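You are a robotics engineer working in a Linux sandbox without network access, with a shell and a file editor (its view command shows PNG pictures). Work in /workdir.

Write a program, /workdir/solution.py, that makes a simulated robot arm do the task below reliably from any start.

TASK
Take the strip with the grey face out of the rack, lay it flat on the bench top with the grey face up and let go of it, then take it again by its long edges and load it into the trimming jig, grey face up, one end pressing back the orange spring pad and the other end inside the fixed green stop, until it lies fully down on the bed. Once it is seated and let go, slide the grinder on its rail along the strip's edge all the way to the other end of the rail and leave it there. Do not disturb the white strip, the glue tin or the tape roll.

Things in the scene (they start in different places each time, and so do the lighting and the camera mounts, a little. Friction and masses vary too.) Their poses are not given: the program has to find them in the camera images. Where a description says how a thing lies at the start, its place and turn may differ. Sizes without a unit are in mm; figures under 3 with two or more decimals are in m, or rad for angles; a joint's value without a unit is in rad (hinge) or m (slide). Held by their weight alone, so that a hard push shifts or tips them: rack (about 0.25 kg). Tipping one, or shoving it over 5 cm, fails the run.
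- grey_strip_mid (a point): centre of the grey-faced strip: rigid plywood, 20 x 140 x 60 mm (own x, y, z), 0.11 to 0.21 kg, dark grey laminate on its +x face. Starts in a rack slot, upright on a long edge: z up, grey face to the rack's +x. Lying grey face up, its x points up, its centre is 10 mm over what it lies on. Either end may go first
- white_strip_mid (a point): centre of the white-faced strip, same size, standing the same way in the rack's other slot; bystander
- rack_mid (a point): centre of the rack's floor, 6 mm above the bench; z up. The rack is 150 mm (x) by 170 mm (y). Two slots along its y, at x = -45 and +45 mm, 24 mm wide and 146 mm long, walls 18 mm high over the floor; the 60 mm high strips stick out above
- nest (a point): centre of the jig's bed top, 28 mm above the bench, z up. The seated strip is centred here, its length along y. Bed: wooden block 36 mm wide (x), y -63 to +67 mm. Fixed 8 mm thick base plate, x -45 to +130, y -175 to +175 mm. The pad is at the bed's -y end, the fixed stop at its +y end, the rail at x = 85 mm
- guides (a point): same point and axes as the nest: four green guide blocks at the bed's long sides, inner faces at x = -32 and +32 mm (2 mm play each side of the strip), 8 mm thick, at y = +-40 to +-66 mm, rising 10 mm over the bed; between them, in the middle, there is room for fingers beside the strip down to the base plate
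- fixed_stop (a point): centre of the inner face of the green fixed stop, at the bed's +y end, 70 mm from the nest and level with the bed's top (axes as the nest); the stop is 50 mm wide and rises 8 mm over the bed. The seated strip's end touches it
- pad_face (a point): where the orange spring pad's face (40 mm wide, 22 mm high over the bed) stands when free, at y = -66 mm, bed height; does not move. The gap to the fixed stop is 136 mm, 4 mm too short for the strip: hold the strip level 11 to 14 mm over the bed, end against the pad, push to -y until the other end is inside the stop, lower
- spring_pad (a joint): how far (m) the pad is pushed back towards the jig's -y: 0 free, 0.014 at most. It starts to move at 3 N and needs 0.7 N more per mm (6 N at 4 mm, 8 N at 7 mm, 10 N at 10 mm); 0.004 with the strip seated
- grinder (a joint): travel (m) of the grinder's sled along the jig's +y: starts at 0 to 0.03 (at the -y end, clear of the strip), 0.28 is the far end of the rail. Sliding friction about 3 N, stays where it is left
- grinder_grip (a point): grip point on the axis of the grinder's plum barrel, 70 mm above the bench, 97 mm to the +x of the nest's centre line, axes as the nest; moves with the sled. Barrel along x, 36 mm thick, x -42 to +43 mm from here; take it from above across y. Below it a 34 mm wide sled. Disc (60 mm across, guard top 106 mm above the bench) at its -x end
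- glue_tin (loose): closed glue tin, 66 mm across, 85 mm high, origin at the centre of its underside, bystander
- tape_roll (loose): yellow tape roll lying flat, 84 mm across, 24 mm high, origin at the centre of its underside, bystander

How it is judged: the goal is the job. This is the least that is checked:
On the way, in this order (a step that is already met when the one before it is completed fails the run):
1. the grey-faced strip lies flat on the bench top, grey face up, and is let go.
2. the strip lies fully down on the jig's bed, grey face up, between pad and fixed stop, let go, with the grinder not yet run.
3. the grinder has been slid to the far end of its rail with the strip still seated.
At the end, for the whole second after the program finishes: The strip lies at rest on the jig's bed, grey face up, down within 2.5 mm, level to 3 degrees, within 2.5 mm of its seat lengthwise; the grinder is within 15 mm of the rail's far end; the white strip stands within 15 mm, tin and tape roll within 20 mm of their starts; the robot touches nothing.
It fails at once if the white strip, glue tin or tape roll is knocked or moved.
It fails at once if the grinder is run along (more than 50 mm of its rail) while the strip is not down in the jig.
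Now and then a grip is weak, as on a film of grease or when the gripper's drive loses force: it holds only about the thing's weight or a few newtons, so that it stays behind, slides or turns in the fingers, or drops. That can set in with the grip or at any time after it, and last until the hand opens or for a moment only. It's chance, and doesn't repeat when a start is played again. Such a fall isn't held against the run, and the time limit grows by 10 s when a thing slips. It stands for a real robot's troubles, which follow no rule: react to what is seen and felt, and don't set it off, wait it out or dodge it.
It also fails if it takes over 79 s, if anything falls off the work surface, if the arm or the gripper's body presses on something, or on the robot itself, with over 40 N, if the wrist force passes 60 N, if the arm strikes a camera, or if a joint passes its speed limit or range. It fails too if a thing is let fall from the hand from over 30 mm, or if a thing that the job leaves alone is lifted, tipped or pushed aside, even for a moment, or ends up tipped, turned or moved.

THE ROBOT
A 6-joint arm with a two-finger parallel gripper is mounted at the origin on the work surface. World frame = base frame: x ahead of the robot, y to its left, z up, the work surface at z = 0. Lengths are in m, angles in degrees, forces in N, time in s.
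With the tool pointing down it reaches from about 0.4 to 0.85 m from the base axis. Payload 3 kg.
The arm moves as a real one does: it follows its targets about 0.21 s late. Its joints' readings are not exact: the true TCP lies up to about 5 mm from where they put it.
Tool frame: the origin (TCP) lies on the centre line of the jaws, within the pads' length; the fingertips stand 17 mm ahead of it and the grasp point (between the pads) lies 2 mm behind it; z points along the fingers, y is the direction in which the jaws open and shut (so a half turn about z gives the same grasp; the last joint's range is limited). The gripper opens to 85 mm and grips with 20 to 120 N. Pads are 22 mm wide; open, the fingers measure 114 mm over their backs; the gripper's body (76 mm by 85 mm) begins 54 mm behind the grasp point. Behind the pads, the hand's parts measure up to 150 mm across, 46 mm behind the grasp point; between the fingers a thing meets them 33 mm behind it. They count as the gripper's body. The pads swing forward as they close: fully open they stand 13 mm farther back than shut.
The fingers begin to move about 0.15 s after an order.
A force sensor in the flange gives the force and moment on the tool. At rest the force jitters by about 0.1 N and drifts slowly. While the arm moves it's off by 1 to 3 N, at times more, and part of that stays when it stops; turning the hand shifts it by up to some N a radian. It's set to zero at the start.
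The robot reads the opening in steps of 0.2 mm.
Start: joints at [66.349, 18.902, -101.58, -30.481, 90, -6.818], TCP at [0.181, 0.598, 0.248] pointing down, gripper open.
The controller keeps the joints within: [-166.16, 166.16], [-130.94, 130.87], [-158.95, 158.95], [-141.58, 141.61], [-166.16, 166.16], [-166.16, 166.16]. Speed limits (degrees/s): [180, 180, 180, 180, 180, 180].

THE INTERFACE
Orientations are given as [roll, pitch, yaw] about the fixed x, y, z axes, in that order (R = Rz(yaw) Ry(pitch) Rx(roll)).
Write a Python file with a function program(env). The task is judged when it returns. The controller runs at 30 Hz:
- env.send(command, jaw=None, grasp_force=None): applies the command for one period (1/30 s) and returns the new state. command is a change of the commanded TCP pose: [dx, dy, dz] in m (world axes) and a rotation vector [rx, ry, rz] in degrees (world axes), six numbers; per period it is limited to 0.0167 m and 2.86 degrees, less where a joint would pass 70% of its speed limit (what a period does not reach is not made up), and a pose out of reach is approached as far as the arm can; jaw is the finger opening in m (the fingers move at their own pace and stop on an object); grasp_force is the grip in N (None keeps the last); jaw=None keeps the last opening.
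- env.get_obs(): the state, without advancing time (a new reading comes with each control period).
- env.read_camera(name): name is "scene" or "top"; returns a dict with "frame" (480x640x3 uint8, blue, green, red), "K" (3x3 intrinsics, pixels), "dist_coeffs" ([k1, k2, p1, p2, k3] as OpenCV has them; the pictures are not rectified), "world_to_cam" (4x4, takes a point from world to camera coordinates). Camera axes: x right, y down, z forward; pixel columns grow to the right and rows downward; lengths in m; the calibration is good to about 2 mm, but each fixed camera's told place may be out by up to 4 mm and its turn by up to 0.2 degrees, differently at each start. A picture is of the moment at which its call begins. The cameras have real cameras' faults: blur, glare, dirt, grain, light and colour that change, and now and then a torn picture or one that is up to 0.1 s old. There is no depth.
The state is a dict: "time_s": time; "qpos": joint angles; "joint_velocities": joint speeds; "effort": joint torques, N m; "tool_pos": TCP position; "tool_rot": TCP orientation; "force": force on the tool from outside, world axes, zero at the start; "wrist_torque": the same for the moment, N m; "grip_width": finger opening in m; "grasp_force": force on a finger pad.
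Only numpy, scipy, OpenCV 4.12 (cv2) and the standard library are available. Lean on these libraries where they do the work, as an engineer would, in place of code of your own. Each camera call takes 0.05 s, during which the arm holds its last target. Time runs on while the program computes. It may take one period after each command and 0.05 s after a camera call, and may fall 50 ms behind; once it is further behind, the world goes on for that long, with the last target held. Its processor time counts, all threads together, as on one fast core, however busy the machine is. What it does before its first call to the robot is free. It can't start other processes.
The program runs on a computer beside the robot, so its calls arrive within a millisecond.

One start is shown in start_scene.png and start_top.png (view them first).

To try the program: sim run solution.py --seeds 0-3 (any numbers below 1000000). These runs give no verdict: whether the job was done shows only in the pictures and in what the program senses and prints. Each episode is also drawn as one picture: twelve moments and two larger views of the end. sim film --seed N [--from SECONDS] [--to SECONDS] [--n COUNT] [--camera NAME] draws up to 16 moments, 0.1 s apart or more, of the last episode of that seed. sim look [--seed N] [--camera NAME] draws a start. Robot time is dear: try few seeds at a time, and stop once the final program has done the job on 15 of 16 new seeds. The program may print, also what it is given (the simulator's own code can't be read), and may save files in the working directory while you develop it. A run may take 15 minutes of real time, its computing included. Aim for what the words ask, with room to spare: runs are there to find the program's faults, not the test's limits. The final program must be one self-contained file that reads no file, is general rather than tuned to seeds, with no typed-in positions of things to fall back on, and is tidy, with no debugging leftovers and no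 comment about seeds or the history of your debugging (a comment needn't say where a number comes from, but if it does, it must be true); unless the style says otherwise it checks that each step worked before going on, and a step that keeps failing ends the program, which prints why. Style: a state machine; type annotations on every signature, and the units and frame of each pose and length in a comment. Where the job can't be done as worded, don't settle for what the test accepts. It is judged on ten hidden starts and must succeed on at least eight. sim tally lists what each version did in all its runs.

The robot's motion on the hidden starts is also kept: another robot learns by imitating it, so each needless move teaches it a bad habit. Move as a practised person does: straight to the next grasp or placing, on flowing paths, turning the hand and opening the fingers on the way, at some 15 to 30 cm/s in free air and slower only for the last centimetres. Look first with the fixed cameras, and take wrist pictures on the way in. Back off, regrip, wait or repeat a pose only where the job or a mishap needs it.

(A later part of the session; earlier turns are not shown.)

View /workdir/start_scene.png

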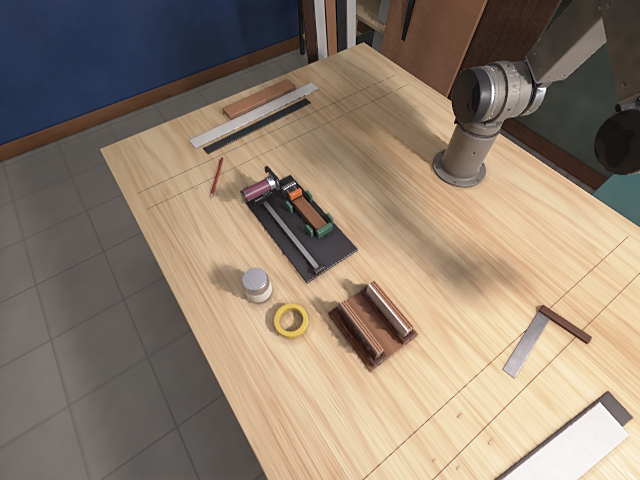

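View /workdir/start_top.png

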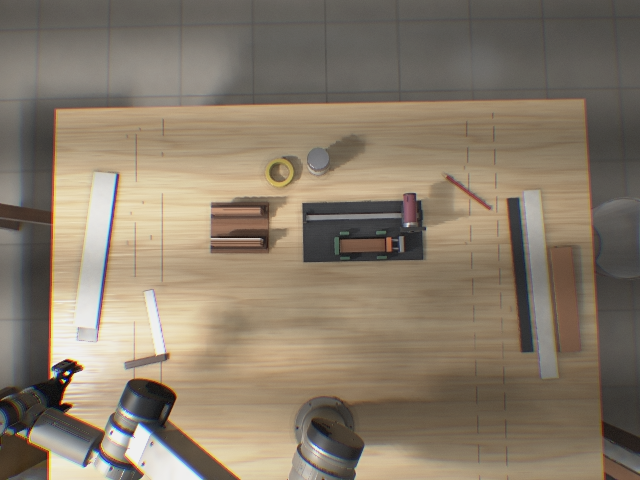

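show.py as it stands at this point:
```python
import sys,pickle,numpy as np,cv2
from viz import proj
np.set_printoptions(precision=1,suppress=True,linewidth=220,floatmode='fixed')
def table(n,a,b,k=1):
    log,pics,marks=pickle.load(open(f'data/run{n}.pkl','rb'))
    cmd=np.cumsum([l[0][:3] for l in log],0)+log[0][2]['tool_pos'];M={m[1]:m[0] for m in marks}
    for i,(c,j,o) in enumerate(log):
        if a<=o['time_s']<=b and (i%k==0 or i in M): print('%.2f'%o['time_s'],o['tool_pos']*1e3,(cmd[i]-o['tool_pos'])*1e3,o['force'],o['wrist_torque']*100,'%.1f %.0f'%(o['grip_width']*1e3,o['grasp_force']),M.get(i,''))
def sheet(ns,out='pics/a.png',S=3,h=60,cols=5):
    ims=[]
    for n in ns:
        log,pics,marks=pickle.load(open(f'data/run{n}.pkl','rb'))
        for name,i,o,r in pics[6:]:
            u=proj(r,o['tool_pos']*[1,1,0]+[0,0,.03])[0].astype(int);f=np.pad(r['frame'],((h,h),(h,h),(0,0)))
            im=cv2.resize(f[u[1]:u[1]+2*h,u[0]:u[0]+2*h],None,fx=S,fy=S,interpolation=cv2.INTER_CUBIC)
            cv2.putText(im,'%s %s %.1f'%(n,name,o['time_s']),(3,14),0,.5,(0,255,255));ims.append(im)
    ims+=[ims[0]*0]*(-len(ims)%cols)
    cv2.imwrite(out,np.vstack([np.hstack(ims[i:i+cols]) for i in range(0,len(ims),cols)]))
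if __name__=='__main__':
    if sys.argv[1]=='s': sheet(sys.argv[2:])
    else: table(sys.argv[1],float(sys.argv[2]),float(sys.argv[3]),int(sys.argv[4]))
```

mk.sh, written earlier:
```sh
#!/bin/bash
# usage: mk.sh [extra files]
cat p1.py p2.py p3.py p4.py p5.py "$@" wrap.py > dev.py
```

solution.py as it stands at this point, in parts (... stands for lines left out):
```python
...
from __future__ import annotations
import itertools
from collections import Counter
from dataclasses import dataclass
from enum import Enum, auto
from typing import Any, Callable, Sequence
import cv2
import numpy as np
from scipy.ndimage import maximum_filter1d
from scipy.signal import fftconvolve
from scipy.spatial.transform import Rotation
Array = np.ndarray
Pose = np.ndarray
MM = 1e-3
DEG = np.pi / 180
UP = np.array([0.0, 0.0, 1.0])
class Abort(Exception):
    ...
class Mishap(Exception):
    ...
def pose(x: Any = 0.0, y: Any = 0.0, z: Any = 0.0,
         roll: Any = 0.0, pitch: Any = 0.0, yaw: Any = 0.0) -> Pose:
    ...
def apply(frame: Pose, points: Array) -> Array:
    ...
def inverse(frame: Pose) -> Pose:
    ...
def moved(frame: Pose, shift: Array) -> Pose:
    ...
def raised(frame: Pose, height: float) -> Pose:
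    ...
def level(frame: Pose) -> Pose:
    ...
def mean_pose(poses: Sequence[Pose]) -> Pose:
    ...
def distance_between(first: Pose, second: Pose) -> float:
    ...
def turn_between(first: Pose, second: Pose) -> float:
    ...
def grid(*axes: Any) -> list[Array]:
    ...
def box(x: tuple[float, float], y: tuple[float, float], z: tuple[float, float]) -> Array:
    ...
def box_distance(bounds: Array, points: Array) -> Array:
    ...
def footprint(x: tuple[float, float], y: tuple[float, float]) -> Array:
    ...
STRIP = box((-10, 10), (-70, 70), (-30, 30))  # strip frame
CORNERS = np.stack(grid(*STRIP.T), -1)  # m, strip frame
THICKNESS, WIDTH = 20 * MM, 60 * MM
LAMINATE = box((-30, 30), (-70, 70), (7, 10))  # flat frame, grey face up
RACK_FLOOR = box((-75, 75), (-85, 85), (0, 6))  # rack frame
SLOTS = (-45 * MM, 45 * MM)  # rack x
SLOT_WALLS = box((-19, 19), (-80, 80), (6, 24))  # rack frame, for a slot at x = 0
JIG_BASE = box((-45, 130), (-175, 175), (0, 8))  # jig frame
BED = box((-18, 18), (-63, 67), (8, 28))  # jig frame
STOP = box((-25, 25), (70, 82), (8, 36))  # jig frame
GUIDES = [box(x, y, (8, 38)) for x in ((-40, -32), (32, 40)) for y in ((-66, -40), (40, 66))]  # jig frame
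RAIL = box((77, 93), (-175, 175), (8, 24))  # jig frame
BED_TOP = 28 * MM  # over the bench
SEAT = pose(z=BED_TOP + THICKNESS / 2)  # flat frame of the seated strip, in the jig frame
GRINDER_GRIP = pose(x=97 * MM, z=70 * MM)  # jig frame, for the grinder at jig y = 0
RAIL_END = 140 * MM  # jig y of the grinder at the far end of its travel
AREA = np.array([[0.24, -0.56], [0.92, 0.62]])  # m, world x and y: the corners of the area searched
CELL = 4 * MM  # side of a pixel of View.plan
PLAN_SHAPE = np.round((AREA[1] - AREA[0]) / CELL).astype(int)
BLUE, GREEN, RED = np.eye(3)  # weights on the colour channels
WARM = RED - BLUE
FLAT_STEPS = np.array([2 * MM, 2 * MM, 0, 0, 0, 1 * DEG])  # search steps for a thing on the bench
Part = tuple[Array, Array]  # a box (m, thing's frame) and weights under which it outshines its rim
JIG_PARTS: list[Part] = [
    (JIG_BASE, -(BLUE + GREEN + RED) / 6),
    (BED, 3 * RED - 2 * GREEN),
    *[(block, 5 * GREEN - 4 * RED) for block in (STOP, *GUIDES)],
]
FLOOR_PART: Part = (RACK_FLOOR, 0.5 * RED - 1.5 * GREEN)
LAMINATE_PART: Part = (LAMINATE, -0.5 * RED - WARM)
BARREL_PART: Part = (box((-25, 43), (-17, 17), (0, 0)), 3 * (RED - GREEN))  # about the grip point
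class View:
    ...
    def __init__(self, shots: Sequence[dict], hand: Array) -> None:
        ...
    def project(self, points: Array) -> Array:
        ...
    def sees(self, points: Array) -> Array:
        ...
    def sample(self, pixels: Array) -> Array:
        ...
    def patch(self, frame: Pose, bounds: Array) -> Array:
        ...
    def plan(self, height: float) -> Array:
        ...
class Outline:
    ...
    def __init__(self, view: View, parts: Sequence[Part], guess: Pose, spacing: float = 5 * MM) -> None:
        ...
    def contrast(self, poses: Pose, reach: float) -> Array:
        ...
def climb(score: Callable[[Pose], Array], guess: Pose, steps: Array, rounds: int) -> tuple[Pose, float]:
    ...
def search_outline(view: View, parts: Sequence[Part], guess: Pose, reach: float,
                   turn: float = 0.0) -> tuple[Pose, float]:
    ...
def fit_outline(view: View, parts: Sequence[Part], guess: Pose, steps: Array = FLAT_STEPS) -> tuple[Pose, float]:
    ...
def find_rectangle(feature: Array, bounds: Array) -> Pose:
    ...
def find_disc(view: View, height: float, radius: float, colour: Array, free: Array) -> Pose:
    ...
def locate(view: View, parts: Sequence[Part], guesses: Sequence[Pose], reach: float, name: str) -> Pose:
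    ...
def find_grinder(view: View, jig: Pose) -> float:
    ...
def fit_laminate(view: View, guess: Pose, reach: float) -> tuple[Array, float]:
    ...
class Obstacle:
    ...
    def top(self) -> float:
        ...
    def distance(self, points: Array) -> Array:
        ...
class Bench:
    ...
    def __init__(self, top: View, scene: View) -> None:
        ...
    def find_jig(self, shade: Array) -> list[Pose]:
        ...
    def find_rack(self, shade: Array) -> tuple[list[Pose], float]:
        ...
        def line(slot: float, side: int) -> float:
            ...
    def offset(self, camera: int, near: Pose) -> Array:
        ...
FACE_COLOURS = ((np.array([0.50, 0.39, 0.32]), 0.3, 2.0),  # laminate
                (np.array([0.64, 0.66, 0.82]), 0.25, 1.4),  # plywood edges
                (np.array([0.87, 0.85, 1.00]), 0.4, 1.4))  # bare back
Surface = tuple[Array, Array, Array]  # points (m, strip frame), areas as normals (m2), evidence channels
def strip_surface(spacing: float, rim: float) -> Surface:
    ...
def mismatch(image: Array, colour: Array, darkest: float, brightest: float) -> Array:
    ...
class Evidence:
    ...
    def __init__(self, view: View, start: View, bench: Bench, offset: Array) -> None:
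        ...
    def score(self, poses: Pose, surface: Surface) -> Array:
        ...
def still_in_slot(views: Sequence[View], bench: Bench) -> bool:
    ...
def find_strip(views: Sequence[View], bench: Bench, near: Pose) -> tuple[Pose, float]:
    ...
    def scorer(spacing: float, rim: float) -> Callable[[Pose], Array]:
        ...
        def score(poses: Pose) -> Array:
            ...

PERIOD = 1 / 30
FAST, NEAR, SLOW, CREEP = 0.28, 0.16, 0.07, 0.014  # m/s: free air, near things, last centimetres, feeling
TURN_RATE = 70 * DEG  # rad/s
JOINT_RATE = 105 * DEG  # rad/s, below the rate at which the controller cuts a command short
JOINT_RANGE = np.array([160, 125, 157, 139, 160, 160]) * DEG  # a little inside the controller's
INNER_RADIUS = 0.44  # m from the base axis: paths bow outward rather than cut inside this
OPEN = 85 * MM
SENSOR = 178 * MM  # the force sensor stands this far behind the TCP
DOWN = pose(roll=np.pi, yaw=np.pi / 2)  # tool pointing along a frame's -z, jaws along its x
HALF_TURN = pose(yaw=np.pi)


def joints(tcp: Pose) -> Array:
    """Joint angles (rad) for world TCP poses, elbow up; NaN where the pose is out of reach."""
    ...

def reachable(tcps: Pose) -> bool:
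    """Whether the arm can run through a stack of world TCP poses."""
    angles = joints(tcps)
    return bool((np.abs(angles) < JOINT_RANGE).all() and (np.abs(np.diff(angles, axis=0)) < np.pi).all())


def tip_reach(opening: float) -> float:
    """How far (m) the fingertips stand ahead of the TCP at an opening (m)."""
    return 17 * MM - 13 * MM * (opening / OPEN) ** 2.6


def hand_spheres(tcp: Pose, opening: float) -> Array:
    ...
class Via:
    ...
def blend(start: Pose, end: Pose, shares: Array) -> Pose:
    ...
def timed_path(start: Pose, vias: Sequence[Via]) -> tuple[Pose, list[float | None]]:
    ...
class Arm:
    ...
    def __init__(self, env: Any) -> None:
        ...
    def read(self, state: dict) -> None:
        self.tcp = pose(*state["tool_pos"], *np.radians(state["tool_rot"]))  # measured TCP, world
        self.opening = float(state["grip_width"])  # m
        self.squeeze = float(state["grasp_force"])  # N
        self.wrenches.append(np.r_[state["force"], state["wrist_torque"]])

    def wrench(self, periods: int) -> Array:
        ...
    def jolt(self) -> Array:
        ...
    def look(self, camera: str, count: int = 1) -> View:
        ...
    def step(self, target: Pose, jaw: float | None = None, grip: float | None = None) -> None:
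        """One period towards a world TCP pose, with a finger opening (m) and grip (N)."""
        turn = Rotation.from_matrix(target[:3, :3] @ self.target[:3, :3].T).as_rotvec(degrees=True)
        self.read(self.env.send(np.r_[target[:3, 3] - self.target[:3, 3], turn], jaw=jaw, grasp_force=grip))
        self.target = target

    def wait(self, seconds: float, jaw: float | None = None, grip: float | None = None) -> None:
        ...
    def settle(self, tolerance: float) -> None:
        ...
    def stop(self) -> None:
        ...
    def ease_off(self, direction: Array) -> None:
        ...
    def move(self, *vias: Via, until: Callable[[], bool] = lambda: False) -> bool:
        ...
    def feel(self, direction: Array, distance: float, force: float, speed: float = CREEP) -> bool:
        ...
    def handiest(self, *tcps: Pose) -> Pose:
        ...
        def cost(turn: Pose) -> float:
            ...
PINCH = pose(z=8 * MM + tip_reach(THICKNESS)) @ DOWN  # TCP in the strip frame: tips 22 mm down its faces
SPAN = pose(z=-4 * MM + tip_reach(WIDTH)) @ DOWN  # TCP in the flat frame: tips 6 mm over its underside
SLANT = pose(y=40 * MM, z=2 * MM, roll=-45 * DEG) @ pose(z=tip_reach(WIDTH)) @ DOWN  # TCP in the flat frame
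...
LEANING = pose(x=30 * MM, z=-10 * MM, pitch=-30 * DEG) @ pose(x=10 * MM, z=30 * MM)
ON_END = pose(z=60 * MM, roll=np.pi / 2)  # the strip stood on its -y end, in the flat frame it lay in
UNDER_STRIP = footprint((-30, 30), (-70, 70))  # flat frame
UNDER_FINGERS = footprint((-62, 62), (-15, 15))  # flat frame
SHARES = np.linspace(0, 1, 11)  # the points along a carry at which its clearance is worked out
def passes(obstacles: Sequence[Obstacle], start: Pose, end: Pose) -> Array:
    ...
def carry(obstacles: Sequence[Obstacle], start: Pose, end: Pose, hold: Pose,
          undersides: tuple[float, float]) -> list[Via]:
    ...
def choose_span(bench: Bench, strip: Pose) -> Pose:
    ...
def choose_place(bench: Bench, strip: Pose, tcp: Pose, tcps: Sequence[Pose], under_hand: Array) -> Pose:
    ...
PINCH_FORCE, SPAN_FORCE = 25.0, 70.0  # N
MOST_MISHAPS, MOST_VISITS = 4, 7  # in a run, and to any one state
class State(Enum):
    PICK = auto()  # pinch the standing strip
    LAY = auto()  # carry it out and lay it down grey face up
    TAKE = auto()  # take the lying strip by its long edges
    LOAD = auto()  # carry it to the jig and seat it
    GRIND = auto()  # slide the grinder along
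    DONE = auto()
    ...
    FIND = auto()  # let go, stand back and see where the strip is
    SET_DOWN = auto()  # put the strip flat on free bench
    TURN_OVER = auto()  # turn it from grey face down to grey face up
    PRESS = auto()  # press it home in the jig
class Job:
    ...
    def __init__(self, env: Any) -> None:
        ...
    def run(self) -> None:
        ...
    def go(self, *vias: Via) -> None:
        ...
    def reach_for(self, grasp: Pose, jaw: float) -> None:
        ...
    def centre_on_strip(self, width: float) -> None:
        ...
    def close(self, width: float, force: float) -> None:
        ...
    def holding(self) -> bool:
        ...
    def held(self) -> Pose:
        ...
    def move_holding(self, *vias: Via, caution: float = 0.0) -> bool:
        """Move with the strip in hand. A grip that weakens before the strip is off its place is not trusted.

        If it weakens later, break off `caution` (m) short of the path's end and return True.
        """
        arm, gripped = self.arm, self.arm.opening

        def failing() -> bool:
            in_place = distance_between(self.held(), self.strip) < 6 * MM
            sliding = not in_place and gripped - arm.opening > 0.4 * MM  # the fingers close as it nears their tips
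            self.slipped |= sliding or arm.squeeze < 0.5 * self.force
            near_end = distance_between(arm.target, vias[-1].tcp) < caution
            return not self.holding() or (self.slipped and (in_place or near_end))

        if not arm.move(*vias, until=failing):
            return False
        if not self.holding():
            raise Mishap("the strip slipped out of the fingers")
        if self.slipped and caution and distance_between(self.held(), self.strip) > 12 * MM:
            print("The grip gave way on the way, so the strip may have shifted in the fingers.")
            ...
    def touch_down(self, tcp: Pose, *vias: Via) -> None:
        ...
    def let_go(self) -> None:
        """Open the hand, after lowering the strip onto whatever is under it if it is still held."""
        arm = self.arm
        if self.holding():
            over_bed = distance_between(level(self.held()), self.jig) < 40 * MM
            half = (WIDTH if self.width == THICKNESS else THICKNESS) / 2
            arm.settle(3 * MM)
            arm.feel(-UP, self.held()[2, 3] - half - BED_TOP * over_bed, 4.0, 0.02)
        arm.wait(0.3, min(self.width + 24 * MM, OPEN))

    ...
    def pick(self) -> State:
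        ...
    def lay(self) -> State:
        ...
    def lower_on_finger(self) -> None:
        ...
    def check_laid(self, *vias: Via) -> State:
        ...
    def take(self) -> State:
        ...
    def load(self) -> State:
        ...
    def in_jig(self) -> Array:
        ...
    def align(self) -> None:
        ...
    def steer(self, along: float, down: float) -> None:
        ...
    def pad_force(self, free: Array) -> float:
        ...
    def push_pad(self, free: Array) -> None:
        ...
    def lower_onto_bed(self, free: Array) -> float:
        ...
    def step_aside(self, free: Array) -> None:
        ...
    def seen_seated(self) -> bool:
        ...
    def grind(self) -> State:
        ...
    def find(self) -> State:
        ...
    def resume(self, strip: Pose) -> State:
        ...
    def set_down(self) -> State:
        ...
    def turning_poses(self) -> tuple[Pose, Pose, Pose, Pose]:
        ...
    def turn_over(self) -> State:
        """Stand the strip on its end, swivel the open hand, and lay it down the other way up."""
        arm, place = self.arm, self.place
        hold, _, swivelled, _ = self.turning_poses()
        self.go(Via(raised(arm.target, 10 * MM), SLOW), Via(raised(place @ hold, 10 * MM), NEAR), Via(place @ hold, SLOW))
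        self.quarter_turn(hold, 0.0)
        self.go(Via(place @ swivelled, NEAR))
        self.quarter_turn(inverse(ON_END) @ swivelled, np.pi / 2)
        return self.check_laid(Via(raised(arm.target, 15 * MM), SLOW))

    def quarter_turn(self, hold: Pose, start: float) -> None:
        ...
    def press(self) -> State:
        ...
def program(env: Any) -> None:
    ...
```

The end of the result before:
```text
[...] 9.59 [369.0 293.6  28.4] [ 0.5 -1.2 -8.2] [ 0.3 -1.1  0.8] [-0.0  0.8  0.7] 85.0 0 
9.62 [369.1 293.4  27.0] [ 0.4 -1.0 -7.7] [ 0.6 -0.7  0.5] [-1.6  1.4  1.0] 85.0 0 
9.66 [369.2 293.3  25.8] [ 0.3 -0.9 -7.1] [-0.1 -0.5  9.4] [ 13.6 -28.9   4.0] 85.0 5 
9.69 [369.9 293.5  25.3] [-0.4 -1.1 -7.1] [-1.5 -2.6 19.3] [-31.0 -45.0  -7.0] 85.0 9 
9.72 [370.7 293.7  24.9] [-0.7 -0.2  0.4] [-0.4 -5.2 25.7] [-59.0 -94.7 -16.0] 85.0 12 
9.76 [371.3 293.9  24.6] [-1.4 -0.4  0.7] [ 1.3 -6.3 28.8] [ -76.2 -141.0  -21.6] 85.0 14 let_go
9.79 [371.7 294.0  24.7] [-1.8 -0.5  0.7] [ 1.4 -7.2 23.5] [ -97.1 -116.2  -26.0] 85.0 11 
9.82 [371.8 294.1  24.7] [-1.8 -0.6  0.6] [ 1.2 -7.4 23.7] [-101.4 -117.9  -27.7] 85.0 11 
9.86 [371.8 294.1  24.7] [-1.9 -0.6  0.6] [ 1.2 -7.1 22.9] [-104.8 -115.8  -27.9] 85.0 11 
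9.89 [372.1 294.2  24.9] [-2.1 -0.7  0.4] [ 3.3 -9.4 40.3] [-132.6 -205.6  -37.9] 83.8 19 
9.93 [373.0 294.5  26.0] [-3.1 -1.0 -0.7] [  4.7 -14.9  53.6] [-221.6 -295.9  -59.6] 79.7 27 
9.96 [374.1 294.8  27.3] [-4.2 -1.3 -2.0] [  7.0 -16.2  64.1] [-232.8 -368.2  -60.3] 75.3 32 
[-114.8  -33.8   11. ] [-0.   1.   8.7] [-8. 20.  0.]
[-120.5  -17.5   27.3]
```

```bash
cd /workdir && cat > chk3.py <<'E'
import pickle,glob,os,numpy as np
np.set_printoptions(precision=1,suppress=True,floatmode='fixed',sign=' ')
for f in sorted(glob.glob('data/run*.pkl'),key=os.path.getmtime)[-15:]:
    log,pics,marks=pickle.load(open(f,'rb'));out=[]
    for k,m in enumerate(marks):
        if m[0]=='centred': out.append('c %.1f'%(m[3][0][0]*1e3))
        if m[0] in('al','laid') and isinstance(m[3],tuple):
            d=[x for x in marks[:k] if isinstance(x[3],dict)][-1][3]
            F=d['jig'] if m[0]=='al' else d['place'];e=m[3][0] if m[0]=='al' else m[3][0][:3,3]
            e=F[:3,:3]@e;u=F[:2,3]/np.linalg.norm(F[:2,3])
            out.append('%s r%.2f %s'%(m[0],np.linalg.norm(F[:2,3]),np.array([e[:2]@u,e[1]*u[0]-e[0]*u[1]])*1e3))
    print(f[8:12],' | '.join(out))
E
python3 chk3.py
```

```text
1435 
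4626 laid r0.59 [-0.4  0.5] | al r0.51 [-2.7 -0.9]
0969 c 3.0 | laid r0.49 [-3.2  0.4] | al r0.49 [-5.4  1.9]
7022 c 6.4 | laid r0.53 [-10.2   0.7] | al r0.55 [-5.0  5.6]
4498 laid r0.55 [-0.7  0.3] | al r0.50 [-3.2  2.4]
2380 c 3.4 | laid r0.73 [-1.0 -0.2] | al r0.53 [-4.2  1.1]
6134 c 3.0 | laid r0.46 [-2.5 -0.7] | al r0.56 [-4.1  1.9]
4079 c 3.0 | laid r0.43 [-0.5 -0.1] | al r0.47 [-2.2  2.1]
4756 laid r0.64 [-0.4  1.0] | al r0.49 [-2.1  0.8]
8566 c 5.4 | laid r0.59 [-1.0  2.4] | laid r0.40 [-1.5 -0.5] | al r0.58 [-1.7  1.2]
8987 c 3.0 | laid r0.57 [ 0.8 -0.6] | al r0.51 [-4.1  0.5] | al r0.51 [-1.9 -3.4] | laid r0.41 [-0.8 -0.4] | al r0.51 [-2.2 -0.2]
2677 c 3.0 | laid r0.42 [-2.0  0.8] | al r0.48 [-6.0  1.1]
6340 c 3.4 | c 3.4 | laid r0.45 [-1.8  0.8] | al r0.50 [-4.2  5.3]
9211 c 3.4 | laid r0.60 [-1.9  0.4] | laid r0.50 [-2.6  0.3] | al r0.56 [-5.1 -0.5]
9423 c 5.4
```

```bash
cd /workdir && python3 - <<'E'
s=open('solution.py').read()
def rep(a,b):
    global s
    assert s.count(a)==1,a
    s=s.replace(a,b)
rep('''OPEN = 85 * MM
''','''DROOP = 3 * MM  # the TCP stands about this much nearer the base axis than the joints' readings put it
OPEN = 85 * MM
''')
rep('''def tip_reach(''','''def outward(tcp: Pose, distance: float) -> Pose:
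    """A world pose moved away from the base axis by `distance` (m)."""
    return moved(tcp, distance * tcp[:3, 3] * (1, 1, 0) / np.hypot(*tcp[:2, 3]))


def tip_reach(''')
rep('''        self.tcp = pose(*state["tool_pos"], *np.radians(state["tool_rot"]))  # measured TCP, world
''','''        self.tcp = outward(pose(*state["tool_pos"], *np.radians(state["tool_rot"])), -DROOP)  # measured TCP, world
''')
rep('''        self.read(self.env.send(np.r_[target[:3, 3] - self.target[:3, 3], turn], jaw=jaw, grasp_force=grip))
''','''        shift = (outward(target, DROOP) - outward(self.target, DROOP))[:3, 3]
        self.read(self.env.send(np.r_[shift, turn], jaw=jaw, grasp_force=grip))
''')
rep("arm.wait(0.3, min(self.width + 24 * MM, OPEN))","arm.wait(0.3, max(self.width + 24 * MM, arm.opening))")
open('solution.py','w').write(s)
E
./mk.sh inject.py plan.py && sim run dev.py --seeds 22 | grep -v drawn
```

```text
seed 22: ran (38.14 s, 1.48 s of it while the program computed)
  peaks (forces smoothed over 0.04 s; joint_speed as a share of its limit): {'wrist_N': 20.43, 'joint_speed': 0.46}
  printed:
    inject ('lay', 0.6)
     3.8 centred [ 3.4 -0.   0. ]
    LAY: the strip slipped out of the fingers.
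     7.0 found [457.3 264.1  87.   -3.4 -12.2 -20.4] 0.3801
     7.0 resume PICK [457.1 258.   52.9   2.4 -10.1  -5.1] True False
     11.8 centred [3.4 0.  0. ]
    The grip gave way on the way, so the strip may have shifted in the fingers.
     16.3 feel True 16.9 54.8
     18.1 laid [-0.5 -2.3  0.   0.   0.   0.2] 0.3042
    The grip gave way on the way, so the strip may have shifted in the fingers.
     22.9 feel True 15.8 23.5
     23.7 laid [-1.6 -0.1  0.   0.   0.   0.1] 0.3391
     27.7 al [-2.   1.7  0. ] 0.3774
     29.7 bed [-0.2 -3.9 38.8] 8.3598
     32.0 seat True [-0.7 -0.9  0. ] 0.3863
     35.9 feel True 10.7 70.6
    Done: the strip is seated and the grinder is at the far end of its rail.
    log 9423 pick@0.0 centre_on_strip@3.1 close@3.8 lay@4.0 find@5.0 let_go@5.0 resume@7.0 pick@7.0 centre_on_strip@11.1 close@11.8 lay@12.0 lower_on_finger@16.3 check_laid@17.2 take@18.1 close@19.3 load@19.7 set_down@20.6 check_laid@23.2 take@23.7 close@24.9 load@25.3 align@27.5 push_pad@27.7 lower_onto_bed@28.5 grind@30.0 seen_seated@32.0
1 run
```

```bash
cd /workdir && python3 show.py 9423 11.8 13.6 3; python3 show.py 9423 19.5 21 2
```

```text
11.81 [458.9 259.1  79.7] [-0.2 -0.6 -1.9] [ 1.0 -1.0 -0.0] [-4.8 10.3  0.5] 26.9 0 close
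11.91 [459.0 258.8  79.0] [-0.3 -0.3 -1.2] [ 0.1 -0.7  0.5] [-4.6 12.4  1.8] 26.9 0 
12.01 [459.2 259.0  78.9] [-0.5 -0.5 -1.1] [-1.8 -1.6  6.5] [-25.4  28.5   2.2] 22.0 23 lay
12.11 [459.2 259.1  79.0] [-0.5 -0.5  1.3] [-2.0 -1.9  5.4] [-24.2  35.2   3.4] 22.0 23 
12.21 [459.1 259.0  78.8] [-0.5 -1.1 10.4] [-0.2 -1.6 14.6] [-10.6 -23.2   0.8] 22.0 23 
12.31 [458.8 258.9  81.1] [-0.4 -5.8 20.5] [ 0.3 -1.4 -4.1] [-13.2  15.6  -1.9] 19.9 24 
12.41 [460.6 258.6  91.1] [ -2.8 -18.6  22.3] [ 0.3 -0.6 -2.8] [-2.0 10.9 -0.1] 19.7 25 
12.51 [460.7 252.2 102.0] [ -3.9 -32.2  23.6] [-0.4  0.4 -1.5] [ 3.6 18.1  0.7] 19.7 25 
12.61 [460.0 239.0 113.0] [ -4.4 -41.8  20.2] [ 0.7  0.5 -2.1] [ 7.4 17.1  0.7] 19.7 25 
12.71 [458.1 220.4 120.7] [ -3.7 -46.3   9.1] [-0.1  1.0 -2.3] [ 7.9 22.9 -1.5] 19.7 25 
12.81 [457.9 199.6 126.6] [ -4.6 -48.2  -9.5] [ 0.4  0.5 -0.6] [11.0 24.0  0.1] 19.7 25 
12.91 [458.0 177.9 125.0] [ -5.9 -48.6 -24.2] [-0.6  0.4 -1.3] [15.3 27.9  0.6] 19.7 25 
13.01 [457.5 155.7 114.5] [ -6.3 -45.8 -28.2] [-0.6  0.3 -2.5] [21.8 31.7 -0.3] 19.7 25 
13.11 [456.7 135.7 102.1] [-2.3 -2.8 -1.7] [-0.9 -0.6 -5.0] [17.5 38.3 -5.6] 19.7 25 
13.21 [455.9 128.9  99.0] [ 1.6 26.8 15.5] [-0.4 -2.0 -3.2] [20.6 40.4 -4.2] 19.7 25 
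13.31 [455.3 136.4 101.0] [ 2.1 19.0 13.2] [-0.0  0.4 -2.2] [37.5 35.7 -0.0] 19.7 25 
13.41 [456.7 145.2 106.6] [0.5 7.7 6.0] [-0.4  0.0 -2.1] [37.5 30.9  2.5] 19.7 25 
13.51 [457.1 148.7 109.2] [-0.5 -0.7 -0.0] [ 0.1 -0.0 -2.3] [36.8 32.5  1.9] 19.7 25 
19.56 [440.9  99.8  18.5] [-0.1 -0.2 -0.7] [-0.6  1.2  0.3] [3.3 1.1 2.1] 75.0 0 
19.62 [441.0  99.8  18.4] [-0.1 -0.2 -0.7] [0.1 2.8 0.9] [16.2 -3.6  4.3] 65.8 0 
19.69 [441.5  99.9  19.0] [-0.7 -0.3 -1.2] [-11.2  -0.8  29.0] [ -0.9 231.8   7.5] 58.4 72 
19.73 [441.6  99.9  19.1] [-0.8 -0.4 -1.3] [-0.2  1.3  7.5] [16.7 17.5  7.3] 58.3 74 load
19.76 [441.6  99.9  19.1] [-0.8 -0.4 -1.0] [0.3 0.9 7.7] [13.9  5.0  6.7] 58.3 74 
19.82 [441.6  99.9  19.1] [-0.8 -0.4  1.1] [0.3 0.9 7.8] [14.8  2.6  6.2] 58.3 74 
19.89 [441.6  99.9  19.1] [-0.8 -0.5  6.4] [-0.2  1.4  8.2] [14.5  1.5  7.4] 58.3 74 
19.96 [441.8  99.9  19.7] [-0.7 -1.7 13.3] [-0.1  0.9 -2.2] [ 0.9 -4.3  3.4] 58.3 75 
20.02 [442.3  99.9  22.5] [-0.4 -5.6 17.7] [-1.8  1.6 -3.5] [5.1 6.5 4.1] 58.3 75 
20.09 [444.0  98.8  28.0] [ -0.5 -11.7  17.1] [-1.5  1.0 -3.4] [5.0 2.8 3.0] 58.3 75 
20.16 [445.6  96.3  34.3] [  0.0 -19.3  13.8] [-0.3  1.5 -1.8] [4.8 1.4 2.3] 58.3 75 
20.23 [446.8  91.6  39.5] [  1.5 -27.2  10.3] [-1.8  2.0 -1.8] [7.8 3.9 3.7] 58.3 75 
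20.29 [448.5  84.3  43.8] [  3.1 -34.9   8.1] [-1.7  2.0 -1.4] [8.2 4.3 3.6] 58.3 75 
20.36 [450.5  74.4  47.0] [  4.5 -41.3   8.9] [ 0.6  2.4 -1.8] [9.1 0.7 1.3] 58.3 75 
20.43 [452.1  62.2  49.6] [  3.7 -30.1   7.5] [-1.5  3.1 -1.0] [ 5.1 -0.8  2.0] 59.6 14 
20.49 [453.1  49.8  51.8] [ 0.9 -3.1  1.8] [-0.4  0.3 -1.3] [-10.5   1.8   1.2] 57.9 80 
20.56 [453.4  44.4  52.8] [-1.1 16.8 -2.7] [-0.2 -0.6 -1.1] [-15.4  -1.8   1.0] 57.9 80 
20.62 [453.3  44.9  52.8] [-1.9 23.6 -4.4] [-0.3 -0.7 -2.5] [-12.1   3.7   1.5] 57.9 80 set_down
20.69 [453.3  50.5  52.7] [-1.9 18.1 -3.3] [ 0.2  0.9 -1.0] [-0.6 -3.6  3.8] 57.9 80 
20.76 [452.3  56.7  51.3] [-0.8 11.8  1.5] [-1.1  1.1 -1.7] [4.2 3.3 1.0] 57.9 80 
20.82 [452.1  61.3  51.4] [0.1 6.7 6.5] [-0.3  0.2 -2.5] [2.3 0.9 2.3] 57.9 80 
20.89 [452.1  64.2  52.1] [2.3 2.3 9.6] [-0.8  1.2 -2.4] [ 3.7 -0.5  2.3] 57.9 80 
20.96 [452.4  65.6  54.3] [ 5.4 -1.6  7.2] [-1.1  0.7 -2.1] [3.4 1.8 0.9] 57.9 80
```

```bash
cd /workdir && python3 - <<'E'
s=open('solution.py').read()
def rep(a,b):
    global s
    assert s.count(a)==1,a
    s=s.replace(a,b)
rep('''        def failing() -> bool:
            in_place = distance_between(self.held(), self.strip) < 6 * MM
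            sliding = not in_place and gripped - arm.opening > 0.4 * MM  # the fingers close as it nears their tips
            self.slipped |= sliding or arm.squeeze < 0.5 * self.force
''','''        def failing() -> bool:
            nonlocal gripped
            in_place = distance_between(self.held(), self.strip) < 6 * MM
            if in_place:  # a strip taken askew is still squaring up between the pads
                gripped = arm.opening
            sliding = gripped - arm.opening > 0.4 * MM  # the fingers close in as it nears their tips
            self.slipped |= sliding or arm.squeeze < 0.5 * self.force
''')
rep('''        self.go(Via(raised(arm.target, 10 * MM), SLOW), Via(raised(place @ hold, 10 * MM), NEAR), Via(place @ hold, SLOW))
''','''        grasp = place @ hold
        self.go(Via(raised(arm.target, 10 * MM), SLOW), Via(raised(grasp, 10 * MM), NEAR), Via(grasp, SLOW))
''')
open('solution.py','w').write(s)
E
awk 'length>120{print FILENAME": "FNR": "length}' solution.py; python3 -m pyflakes solution.py 2>&1 | head; python3 - <<'E'
import ast,re
s=open('/workdir/solution.py').read();t=ast.parse(s)
for n in ast.walk(t):
    if isinstance(n,ast.FunctionDef):
        if n.returns is None or any(a.annotation is None and a.arg!='self' for a in n.args.args+n.args.kwonlyargs+([n.args.vararg] if n.args.vararg else [])): print('unannotated',n.name)
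        if len(re.findall(r'\b'+n.name+r'\b',s))<2: print('unused',n.name)
    if isinstance(n,ast.Name) and n.id.isupper() and len(re.findall(r'\b'+n.id+r'\b',s))<2: print('unused',n.id)
E
sed -n '/^class Job/,$p' solution.py
```

```text
unused program
class Job:
    """The state machine. Each state's method does its step, checks it and returns the next state."""

    def __init__(self, env: Any) -> None:
        self.arm = Arm(env)
        self.bench = Bench(self.arm.look("top", 3), self.arm.look("scene", 3))
        self.strip = self.bench.strip  # world: where the strip stands (strip frame) or lies (flat frame)
        self.hold = PINCH  # the TCP in that frame
        self.width, self.force = THICKNESS, PINCH_FORCE  # m between the fingers, and the grip in N
        self.place = pose()  # world flat frame in which the strip is to be put on the bench
        self.jig = self.bench.jig  # world; corrected to the arm's own readings while loading
        self.grinder = self.bench.grinder  # m, jig y
        self.slipped = False  # the grip has given way since the fingers last closed
        self.grey_up = True
        self.on_bench = False  # the strip lay flat on the bench when last seen
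        self.laid = False  # it has lain there grey face up, let go
        self.pressed = False  # it has been pressed since it was last loaded
        self.mishaps = 0

    def run(self) -> None:
        steps = {State.PICK: self.pick, State.LAY: self.lay, State.TAKE: self.take, State.LOAD: self.load,
                 State.GRIND: self.grind, State.FIND: self.find, State.SET_DOWN: self.set_down,
                 State.TURN_OVER: self.turn_over, State.PRESS: self.press}
        state, visits = State.PICK, Counter()
        while state is not State.DONE:
            visits[state] += 1
            if visits[state] > MOST_VISITS:
                raise Abort(f"{state.name} keeps coming round without the job getting on")
            try:
                state = steps[state]()
            except Mishap as mishap:
                print(f"{state.name}: {mishap}.")
                state = State.FIND
                self.mishaps += 1
                if self.mishaps > MOST_MISHAPS:
                    self.let_go()
                    raise Abort("too many mishaps") from mishap

    # -------------------------------------------------------------------- taking and holding

    def go(self, *vias: Via) -> None:
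        """Move with the hand empty."""
        if self.arm.move(*vias):
            raise Mishap("the hand struck something")

    def reach_for(self, grasp: Pose, jaw: float) -> None:
        """Bring the fingers, opened to `jaw` (m), round the strip at the world TCP pose `grasp`."""
        arm, back = self.arm, -grasp[:3, 2]
        last = Via(grasp, SLOW / 2 if self.mishaps else SLOW, jaw)
        if distance_between(level(arm.target), level(grasp)) < 25 * MM and distance_between(arm.target, grasp) < 0.05:
            self.go(last)
        else:
            self.go(Via(moved(grasp, 65 * MM * back), FAST, jaw), Via(moved(grasp, 22 * MM * back), NEAR), last)
        arm.settle(2 * MM)

    def centre_on_strip(self, width: float) -> None:
        """Nearly close on the strip, `width` (m) across, and give way to a finger that touches it.

        An off-centre grip would drag along whatever the strip stands in.
        """
        arm, free = self.arm, self.arm.wrench(3)
        across, along = self.strip[:3, 0], self.strip[:3, 1]
        for gap in np.maximum(np.arange(22, -5, -2), 6) * MM:
            arm.step(arm.target, width + gap, PINCH_FORCE)
            push = -(arm.wrench(2) - free)[3:] @ along / SENSOR  # N along `across`
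            if abs(push) > 0.2 and arm.opening < width + 18 * MM:
                self.strip = moved(self.strip, np.sign(push) * (arm.opening - width) / 2 * across)
                arm.step(self.strip @ self.hold, arm.opening)
                arm.wait(0.2)
                return

    def close(self, width: float, force: float) -> None:
        """Grip the strip where it is `width` (m) across, with `force` (N)."""
        arm, there = self.arm, 0
        self.width, self.force, self.slipped = width, force, False
        for _ in range(30):
            arm.step(arm.target, width - 8 * MM, force)
            there += arm.opening < width + 1 * MM
            if arm.squeeze > 0.7 * force or there > 4:
                break
        if abs(arm.opening - width) > 4 * MM:
            raise Mishap("the fingers did not close on the strip")

    def holding(self) -> bool:
        return abs(self.arm.opening - self.width) < 4 * MM

    def held(self) -> Pose:
        """World pose of the strip in hand, by the arm's readings."""
        return self.arm.tcp @ inverse(self.hold)

    def move_holding(self, *vias: Via, caution: float = 0.0) -> bool:
        """Move with the strip in hand. A grip that weakens before the strip is off its place is not trusted.

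        If it weakens later, break off `caution` (m) short of the path's end and return True.
        """
        arm, gripped = self.arm, self.arm.opening

        def failing() -> bool:
            nonlocal gripped
            in_place = distance_between(self.held(), self.strip) < 6 * MM
            if in_place:  # a strip taken askew is still squaring up between the pads
                gripped = arm.opening
            sliding = gripped - arm.opening > 0.4 * MM  # the fingers close in as it nears their tips
            self.slipped |= sliding or arm.squeeze < 0.5 * self.force
            near_end = distance_between(arm.target, vias[-1].tcp) < caution
            return not self.holding() or (self.slipped and (in_place or near_end))

        if not arm.move(*vias, until=failing):
            return False
        if not self.holding():
            raise Mishap("the strip slipped out of the fingers")
        if self.slipped and caution and distance_between(self.held(), self.strip) > 12 * MM:
            print("The grip gave way on the way, so the strip may have shifted in the fingers.")
            return True
        raise Mishap("the grip is weak" if self.slipped else "the strip struck something")

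    def touch_down(self, tcp: Pose, *vias: Via) -> None:
        """Carry the strip by `vias` and set it on the bench, expected with the TCP at the world pose `tcp`."""
        wide = 18 * MM  # a strip that has slipped may hang this much lower
        margin = wide if self.slipped else (10 if self.mishaps else 5) * MM
        if self.move_holding(*vias, Via(raised(tcp, margin), SLOW), caution=30 * MM * (not self.slipped)):
            margin = wide
            self.move_holding(Via(raised(tcp, margin), SLOW))
        self.arm.settle(2.5 * MM)
        self.arm.feel(-UP, margin + 4 * MM, 4.0)

    def let_go(self) -> None:
        """Open the hand, after lowering the strip onto whatever is under it if it is still held."""
        arm = self.arm
        if self.holding():
            over_bed = distance_between(level(self.held()), self.jig) < 40 * MM
            half = (WIDTH if self.width == THICKNESS else THICKNESS) / 2
            arm.settle(3 * MM)
            arm.feel(-UP, self.held()[2, 3] - half - BED_TOP * over_bed, 4.0, 0.02)
        arm.wait(0.3, max(self.width + 24 * MM, arm.opening))

    # -------------------------------------------------------------------- out of the rack

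    def pick(self) -> State:
        self.hold = PINCH @ self.arm.handiest(self.strip @ PINCH)
        grasp = self.strip @ self.hold
        self.place = choose_place(self.bench, self.strip, grasp, [LEANING @ self.hold],
                                  footprint((-120, 80), (-42, 42)))
        self.reach_for(grasp, 44 * MM)
        self.centre_on_strip(THICKNESS)
        self.close(THICKNESS, PINCH_FORCE)
        return State.LAY

    def lay(self) -> State:
        leaning = self.place @ LEANING
        undersides = (self.strip[2, 3] - WIDTH / 2, 0.0)
        self.touch_down(leaning @ self.hold, *carry(self.bench.obstacles, self.strip, leaning, self.hold, undersides))
        self.lower_on_finger()
        clear = moved(self.arm.target, -7 * MM * self.place[:3, 0] + 4 * MM * UP)
        return self.check_laid(Via(clear, SLOW))

    def lower_on_finger(self) -> None:
        """Open the leaning hand and draw the lower finger away, so that the strip rides down on its pad."""
        arm, start = self.arm, self.arm.target
        axes = (self.place @ LEANING)[:3, :3]
        for tick in range(1, 28):
            jaw = THICKNESS + (OPEN - THICKNESS) * tick / 27
            swing = tip_reach(THICKNESS) - tip_reach(min(jaw + 5 * MM, OPEN))  # the pads swing back as they open
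            target = moved(start, axes @ (-21 * MM * min(tick / 20, 1), 0, -swing))
            if tick > 12 and arm.jolt()[2] > 6.0:  # the fingertip has met the bench
                lift = max(0.0, arm.tcp[2, 3] + 1 * MM - target[2, 3])
                start, target = raised(start, lift), raised(target, lift)
            arm.step(target, jaw)

    def check_laid(self, *vias: Via) -> State:
        """Rise by `vias` to above the strip just let go, and see that it lies grey face up in its place."""
        arm = self.arm
        hover = raised(self.place @ SPAN, 28 * MM)
        self.go(*vias, Via(hover @ arm.handiest(hover), NEAR, OPEN))
        offset, parts = self.bench.offset(1, self.place), [LAMINATE_PART]
        for count in (1, 3):
            view = arm.look("scene", count)
            guess, _ = search_outline(view, parts, moved(self.place, offset), 15 * MM, 6 * DEG)
            seen, contrast = fit_outline(view, parts, guess)
            if contrast > 0.22:
                seen = moved(seen, -offset)
                agrees = distance_between(seen, self.place) < 8 * MM
                self.strip = mean_pose([seen, self.place]) if agrees else seen
                self.grey_up = self.on_bench = self.laid = True
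                return State.TAKE
        raise Mishap("the strip is not lying grey face up where it was laid")

    # -------------------------------------------------------------------- into the jig

    def take(self) -> State:
        span = choose_span(self.bench, self.strip)
        across = pose(x=span[0, 3])  # the closing fingers slide the strip over to the hand's middle
        self.strip = self.strip @ across
        self.hold = inverse(across) @ span @ self.arm.handiest(self.strip @ span)
        self.reach_for(self.strip @ self.hold, OPEN)
        if not self.on_bench:
            self.centre_on_strip(WIDTH)
        self.close(WIDTH, SPAN_FORCE)
        self.hold[2, 3] = (inverse(self.strip) @ self.arm.tcp)[2, 3]
        squarely_held = self.on_bench and distance_between(span, SPAN) < 1 * MM
        return State.LOAD if self.grey_up and squarely_held else State.SET_DOWN

    def load(self) -> State:
        arm = self.arm
        self.jig, self.pressed = self.bench.jig, False
        ready = SEAT @ pose(y=15 * MM, z=15 * MM)  # jig frame: over the guides and stop, short of the pad
        ready = ready @ arm.handiest(self.jig @ ready @ self.hold)
        undersides = (self.strip[2, 3] - THICKNESS / 2, ready[2, 3] - THICKNESS / 2)
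        way = carry(self.bench.obstacles, self.strip, self.jig @ ready, self.hold, undersides)
        if self.move_holding(*way, Via(self.jig @ ready @ self.hold, 0.05), caution=np.inf):
            return State.SET_DOWN
        arm.settle(2 * MM)
        self.align()
        for _ in range(4):
            free = arm.wrench(4)
            self.push_pad(free)
            height = self.lower_onto_bed(free)
            if height < 5.5 * MM:
                arm.wait(0.3, 74 * MM)
                return State.GRIND if abs(height) < 2.5 * MM else State.PRESS
            print("LOAD: the strip came down on a guide or the stop.")
            self.step_aside(free)
            self.hold[2, 3] += max(0.0, height - 10 * MM)  # above the guides' tops: it hangs lower in the fingers
            again = self.jig @ ready @ self.hold
            self.move_holding(Via(raised(arm.target, again[2, 3] + 4 * MM - arm.target[2, 3]), 0.03), Via(again, 0.05))
            arm.settle(2 * MM)
        raise Mishap("the strip does not go down onto the bed")

    def in_jig(self) -> Array:
        """Where (m, jig frame) the centre of the held strip is."""
        return (inverse(self.jig) @ self.held())[:3, 3]

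    def align(self) -> None:
        """Measure the held strip against the jig in one camera, which cancels the camera's and arm's errors."""
        before = self.in_jig()
        view = self.arm.look("scene", 3)
        self.arm.read(self.arm.env.get_obs())
        guess = self.bench.jigs[1] @ pose(*(before + self.in_jig()) / 2)
        error, contrast = fit_laminate(view, guess, 13 * MM)
        if contrast > 0.12:  # else the guides are found by touch
            self.jig = self.jig @ pose(*-error)

    def steer(self, along: float, down: float) -> None:
        """One period's move at speeds (m/s) along the jig's -y and down, keeping to its centre line."""
        arm = self.arm
        aim = (inverse(self.jig) @ arm.target @ inverse(self.hold))[0, 3]
        across = -0.25 * (aim + np.clip(self.in_jig()[0], -1 * MM, 1 * MM))
        arm.step(moved(arm.target, self.jig[:3, :3] @ (across, -along * PERIOD, -down * PERIOD)))

    def pad_force(self, free: Array) -> float:
        """The pad's push (N) on the strip, from the moment above the wrench `free`: it is the quieter signal."""
        return float((self.arm.wrench(2) - free)[3:] @ self.jig[:3, 0] / (SENSOR + 8 * MM))

    def push_pad(self, free: Array) -> None:
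        """Push the pad back some 7 mm, judged by its force above the wrench `free` (N, N m; world)."""
        for _ in range(100):
            push, (_, y, z) = self.pad_force(free), self.in_jig()
            if push > 6.3:
                if y > 7 * MM:
                    raise Mishap("the strip ran into something short of the pad")
                return
            if y < -18 * MM or not self.holding():
                break
            self.steer(0.035 if y > 10 * MM else min(0.025, 0.003 * (8.6 - push)), 0.003 * (z > SEAT[2, 3] + 13 * MM))
        raise Mishap("the strip slid in the fingers instead of pressing the pad back")

    def lower_onto_bed(self, free: Array) -> float:
        """Lower the strip until it meets something. Returns its height (m) over its seat."""
        arm = self.arm
        while (height := self.in_jig()[2] - SEAT[2, 3]) > -5 * MM and arm.jolt()[2] < 6.0:
            if not self.holding():
                raise Mishap("the strip slipped out of the fingers")
            if height > 8 * MM and self.pad_force(free) < 5.8:  # the pad has pushed it back through them
                self.push_pad(free)
            self.steer(0.0, 0.011)
        arm.ease_off(-UP)
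        return height

    def step_aside(self, free: Array) -> None:
        """If the wrench above `free` (N, N m; world) shows a guide under the strip, shift the centre line off it."""
        self.arm.wait(0.07)
        hardest = max(self.arm.wrenches[-4:], key=lambda wrench: wrench[2])
        force, moment = (hardest - free).reshape(2, 3) @ self.jig[:3, :3]
        side = -(moment[1] + (SENSOR + 17 * MM) * force[0]) / force[2]  # m, jig x of the contact
        if abs(side) > 10 * MM:
            self.jig = self.jig @ pose(x=self.in_jig()[0] - np.sign(side) * 3 * MM)

    def seen_seated(self) -> bool:
        """Whether the scene camera shows the grey face in its seat."""
        for count in (1, 3):
            error, contrast = fit_laminate(self.arm.look("scene", count), self.bench.jigs[1] @ SEAT, 10 * MM)
            if contrast > 0.08 and np.abs(error).max() < 4.5 * MM:
                return True
        return False

    # -------------------------------------------------------------------- the grinder

    def grind(self) -> State:
        """Slide the grinder with 1 mm of play at each finger: a tight grip would fight the rail."""
        arm, jig = self.arm, mean_pose([self.jig, self.bench.jig])
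        for attempt in range(3):
            grip, end = (jig @ pose(y=y) @ GRINDER_GRIP @ pose(yaw=np.pi / 2) @ DOWN
                         for y in (self.grinder, max(self.grinder, RAIL_END - 8 * MM)))
            turn = arm.handiest(grip, end)
            grip, end = grip @ turn, end @ turn
            rise = raised(arm.target, max(0.0, 0.125 - arm.target[2, 3]))
            self.go(Via(rise, 0.2), Via(raised(grip, 55 * MM), FAST, 60 * MM))
            if attempt == 0 and not self.pressed and not self.seen_seated():
                raise Mishap("the strip is not seen in its seat")
            at_end = False
            if not arm.move(Via(raised(grip, 15 * MM), NEAR), Via(grip, SLOW)):
                arm.wait(0.3, 38 * MM, 20.0)
                arm.move(Via(end, 0.2))
                arm.settle(3 * MM)
                at_end = (arm.feel(jig[:3, 1], 20 * MM, 5.0) and arm.opening < 41 * MM
                          and (inverse(jig) @ arm.tcp)[1, 3] > RAIL_END - 10 * MM)
            arm.wait(0.2, 60 * MM)
            arm.move(Via(raised(arm.target, 60 * MM), 0.2))
            arm.settle(10 * MM)
            if at_end:
                return State.DONE
            print("GRIND: the grinder was not felt to reach the end of its rail.")
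            self.grinder = find_grinder(arm.look("scene", 3), self.bench.jigs[1])
        raise Abort("the grinder does not go to the end of its rail")

    # -------------------------------------------------------------------- after a mishap

    def find(self) -> State:
        arm = self.arm
        if self.holding() and distance_between(self.held(), self.strip) < 12 * MM and self.mishaps < 3:
            arm.move(Via(raised(self.strip @ self.hold, 1 * MM), 0.03))  # the strip has hardly left its place
            arm.wait(0.3, self.width + 24 * MM)
            if self.width == THICKNESS or self.on_bench:
                return State.PICK if self.width == THICKNESS else State.TAKE
        self.let_go()
        near = self.held()
        aside = level(arm.target @ inverse(DOWN))
        bearing = min(np.arctan2(aside[1, 3], aside[0, 3]) + 38 * DEG, 80 * DEG)
        aside[:3, 3] = 0.46 * np.cos(bearing), 0.46 * np.sin(bearing), 0.18
        aside = aside @ DOWN
        arm.move(Via(raised(arm.target, max(0.0, 0.13 - arm.target[2, 3])), 0.2), Via(aside @ arm.handiest(aside)))
        arm.settle(20 * MM)
        views = [arm.look("top", 3), arm.look("scene", 3)]
        if not self.laid and still_in_slot(views, self.bench):
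            return self.resume(self.bench.strip)
        strip, score = find_strip(views, self.bench, near)
        if score < 0.15:
            raise Abort("the strip is nowhere to be seen")
        if self.width == THICKNESS and abs(strip[2, 2]) > abs(strip[2, 0]) and strip[:3, 0] @ near[:3, 0] < 0:
            strip = strip @ HALF_TURN  # still standing, it faces as it did in the hand
        return self.resume(strip)

    def resume(self, strip: Pose) -> State:
        """The state with which to go on from a strip found at the world pose `strip` (strip frame)."""
        obstacles = self.bench.obstacles
        if abs(strip[2, 1]) > np.sin(35 * DEG):
            raise Abort("the strip stands too steeply to be taken")
        standing = abs(strip[2, 2]) > abs(strip[2, 0])
        if standing:
            self.strip = strip if strip[2, 2] > 0 else strip @ pose(roll=np.pi)
            if distance_between(strip, self.bench.strip) < 6 * MM:
                self.strip = self.bench.strip
        else:
            self.grey_up = strip[2, 0] > 0
            self.strip = strip @ pose(pitch=np.pi / 2 if self.grey_up else -np.pi / 2)
        half = (WIDTH if standing else THICKNESS) / 2
        under = apply(level(self.strip), UNDER_STRIP * (1 / 3 if standing else 1, 1, 1))
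        self.on_bench = (min(o.distance(under).min() for o in obstacles) > -3 * MM
                         and self.strip[2, 3] < half + 12 * MM and self.strip[2, 2] > np.cos(12 * DEG))
        if self.on_bench:
            self.strip = raised(level(self.strip), half)
        if standing:
            fingers = apply(level(self.strip), UNDER_FINGERS * (0.6, 1, 1))
            if any(o.bystander and o.top > 30 * MM and o.distance(fingers).min() < 0 for o in obstacles):
                raise Abort("the strip stands too close to a bystander to be taken")
            return State.PICK
        self.laid |= bool(self.on_bench and self.grey_up)
        seated = distance_between(self.strip, self.bench.jig @ SEAT) < 6 * MM and self.strip[2, 2] > np.cos(6 * DEG)
        return State.PRESS if seated and self.laid and self.grey_up and not self.pressed else State.TAKE

    def set_down(self) -> State:
        arm, tcps, under_hand = self.arm, [self.hold], footprint((-80, 80), (-42, 42))
        if not self.grey_up:
            tcps, under_hand = tcps + list(self.turning_poses()), footprint((-75, 75), (-170, 170))
        start = arm.target @ inverse(self.hold)
        self.place = choose_place(self.bench, start, arm.target, tcps, under_hand)
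        hang = 10 * MM * self.slipped
        way = carry(self.bench.obstacles, start, self.place, self.hold, (start[2, 3] - THICKNESS / 2 - hang, -hang))
        self.touch_down(self.place @ self.hold, *way)
        arm.wait(0.3, OPEN)
        return self.check_laid() if self.grey_up else State.TURN_OVER

    def turning_poses(self) -> tuple[Pose, Pose, Pose, Pose]:
        """TCP poses (flat frame) that turn the strip end over end: lying, on end, swivelled, lying again."""
        hold = SLANT if self.hold[0, 1] > 0 else SLANT @ HALF_TURN
        swivelled = pose(pitch=np.pi) @ hold @ HALF_TURN
        return hold, ON_END @ hold, ON_END @ swivelled, pose(roll=np.pi) @ swivelled

    def turn_over(self) -> State:
        """Stand the strip on its end, swivel the open hand, and lay it down the other way up."""
        arm, place = self.arm, self.place
        hold, _, swivelled, _ = self.turning_poses()
        grasp = place @ hold
        self.go(Via(raised(arm.target, 10 * MM), SLOW), Via(raised(grasp, 10 * MM), NEAR), Via(grasp, SLOW))
        self.quarter_turn(hold, 0.0)
        self.go(Via(place @ swivelled, NEAR))
        self.quarter_turn(inverse(ON_END) @ swivelled, np.pi / 2)
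        return self.check_laid(Via(raised(arm.target, 15 * MM), SLOW))

    def quarter_turn(self, hold: Pose, start: float) -> None:
        """Grip with the TCP at `hold` (flat frame), turn the strip on from the angle `start` (rad), let go."""
        self.hold = hold
        self.arm.settle(1.5 * MM)
        self.close(WIDTH, SPAN_FORCE)
        angles = start + np.linspace(0, np.pi / 2, 7)
        heights = 70 * MM * np.sin(angles) + THICKNESS / 2 * (np.abs(np.cos(angles)) - 1)
        tcps = self.place @ pose(z=heights, roll=angles) @ hold
        self.touch_down(tcps[-1], *(Via(raised(tcp, 18 * MM), NEAR) for tcp in tcps))
        self.arm.wait(0.4, OPEN)

    def press(self) -> State:
        """Press each end of the strip down with the shut fingertips, and feel that it lies level on the bed."""
        arm, heights = self.arm, []
        self.pressed = True
        top = BED_TOP + THICKNESS + tip_reach(0.0)  # m, TCP height with the tips on the seated strip
        for y in (-42 * MM, 48 * MM):
            over = self.bench.jig @ pose(y=y, z=top + 12 * MM) @ DOWN
            over = over @ arm.handiest(over)
            rise = raised(arm.target, max(0.0, top + 15 * MM - arm.target[2, 3]))
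            self.go(Via(rise, NEAR), Via(raised(over, 8 * MM), FAST, 10 * MM), Via(over, SLOW))
            arm.settle(2 * MM)
            if not arm.feel(-UP, 19 * MM, 8.0):
                raise Mishap("the strip is not in the jig")
            heights.append(arm.tcp[2, 3] - top)
        if max(heights) > 6 * MM or abs(heights[1] - heights[0]) > 2.5 * MM:
            raise Mishap("the strip is not down on the bed")
        return State.GRIND


def program(env: Any) -> None:
    cv2.setNumThreads(1)
    try:
        Job(env).run()
        print("Done: the strip is seated and the grinder is at the far end of its rail.")
    except Abort as reason:
        print(f"Stopped: {reason}.")
```

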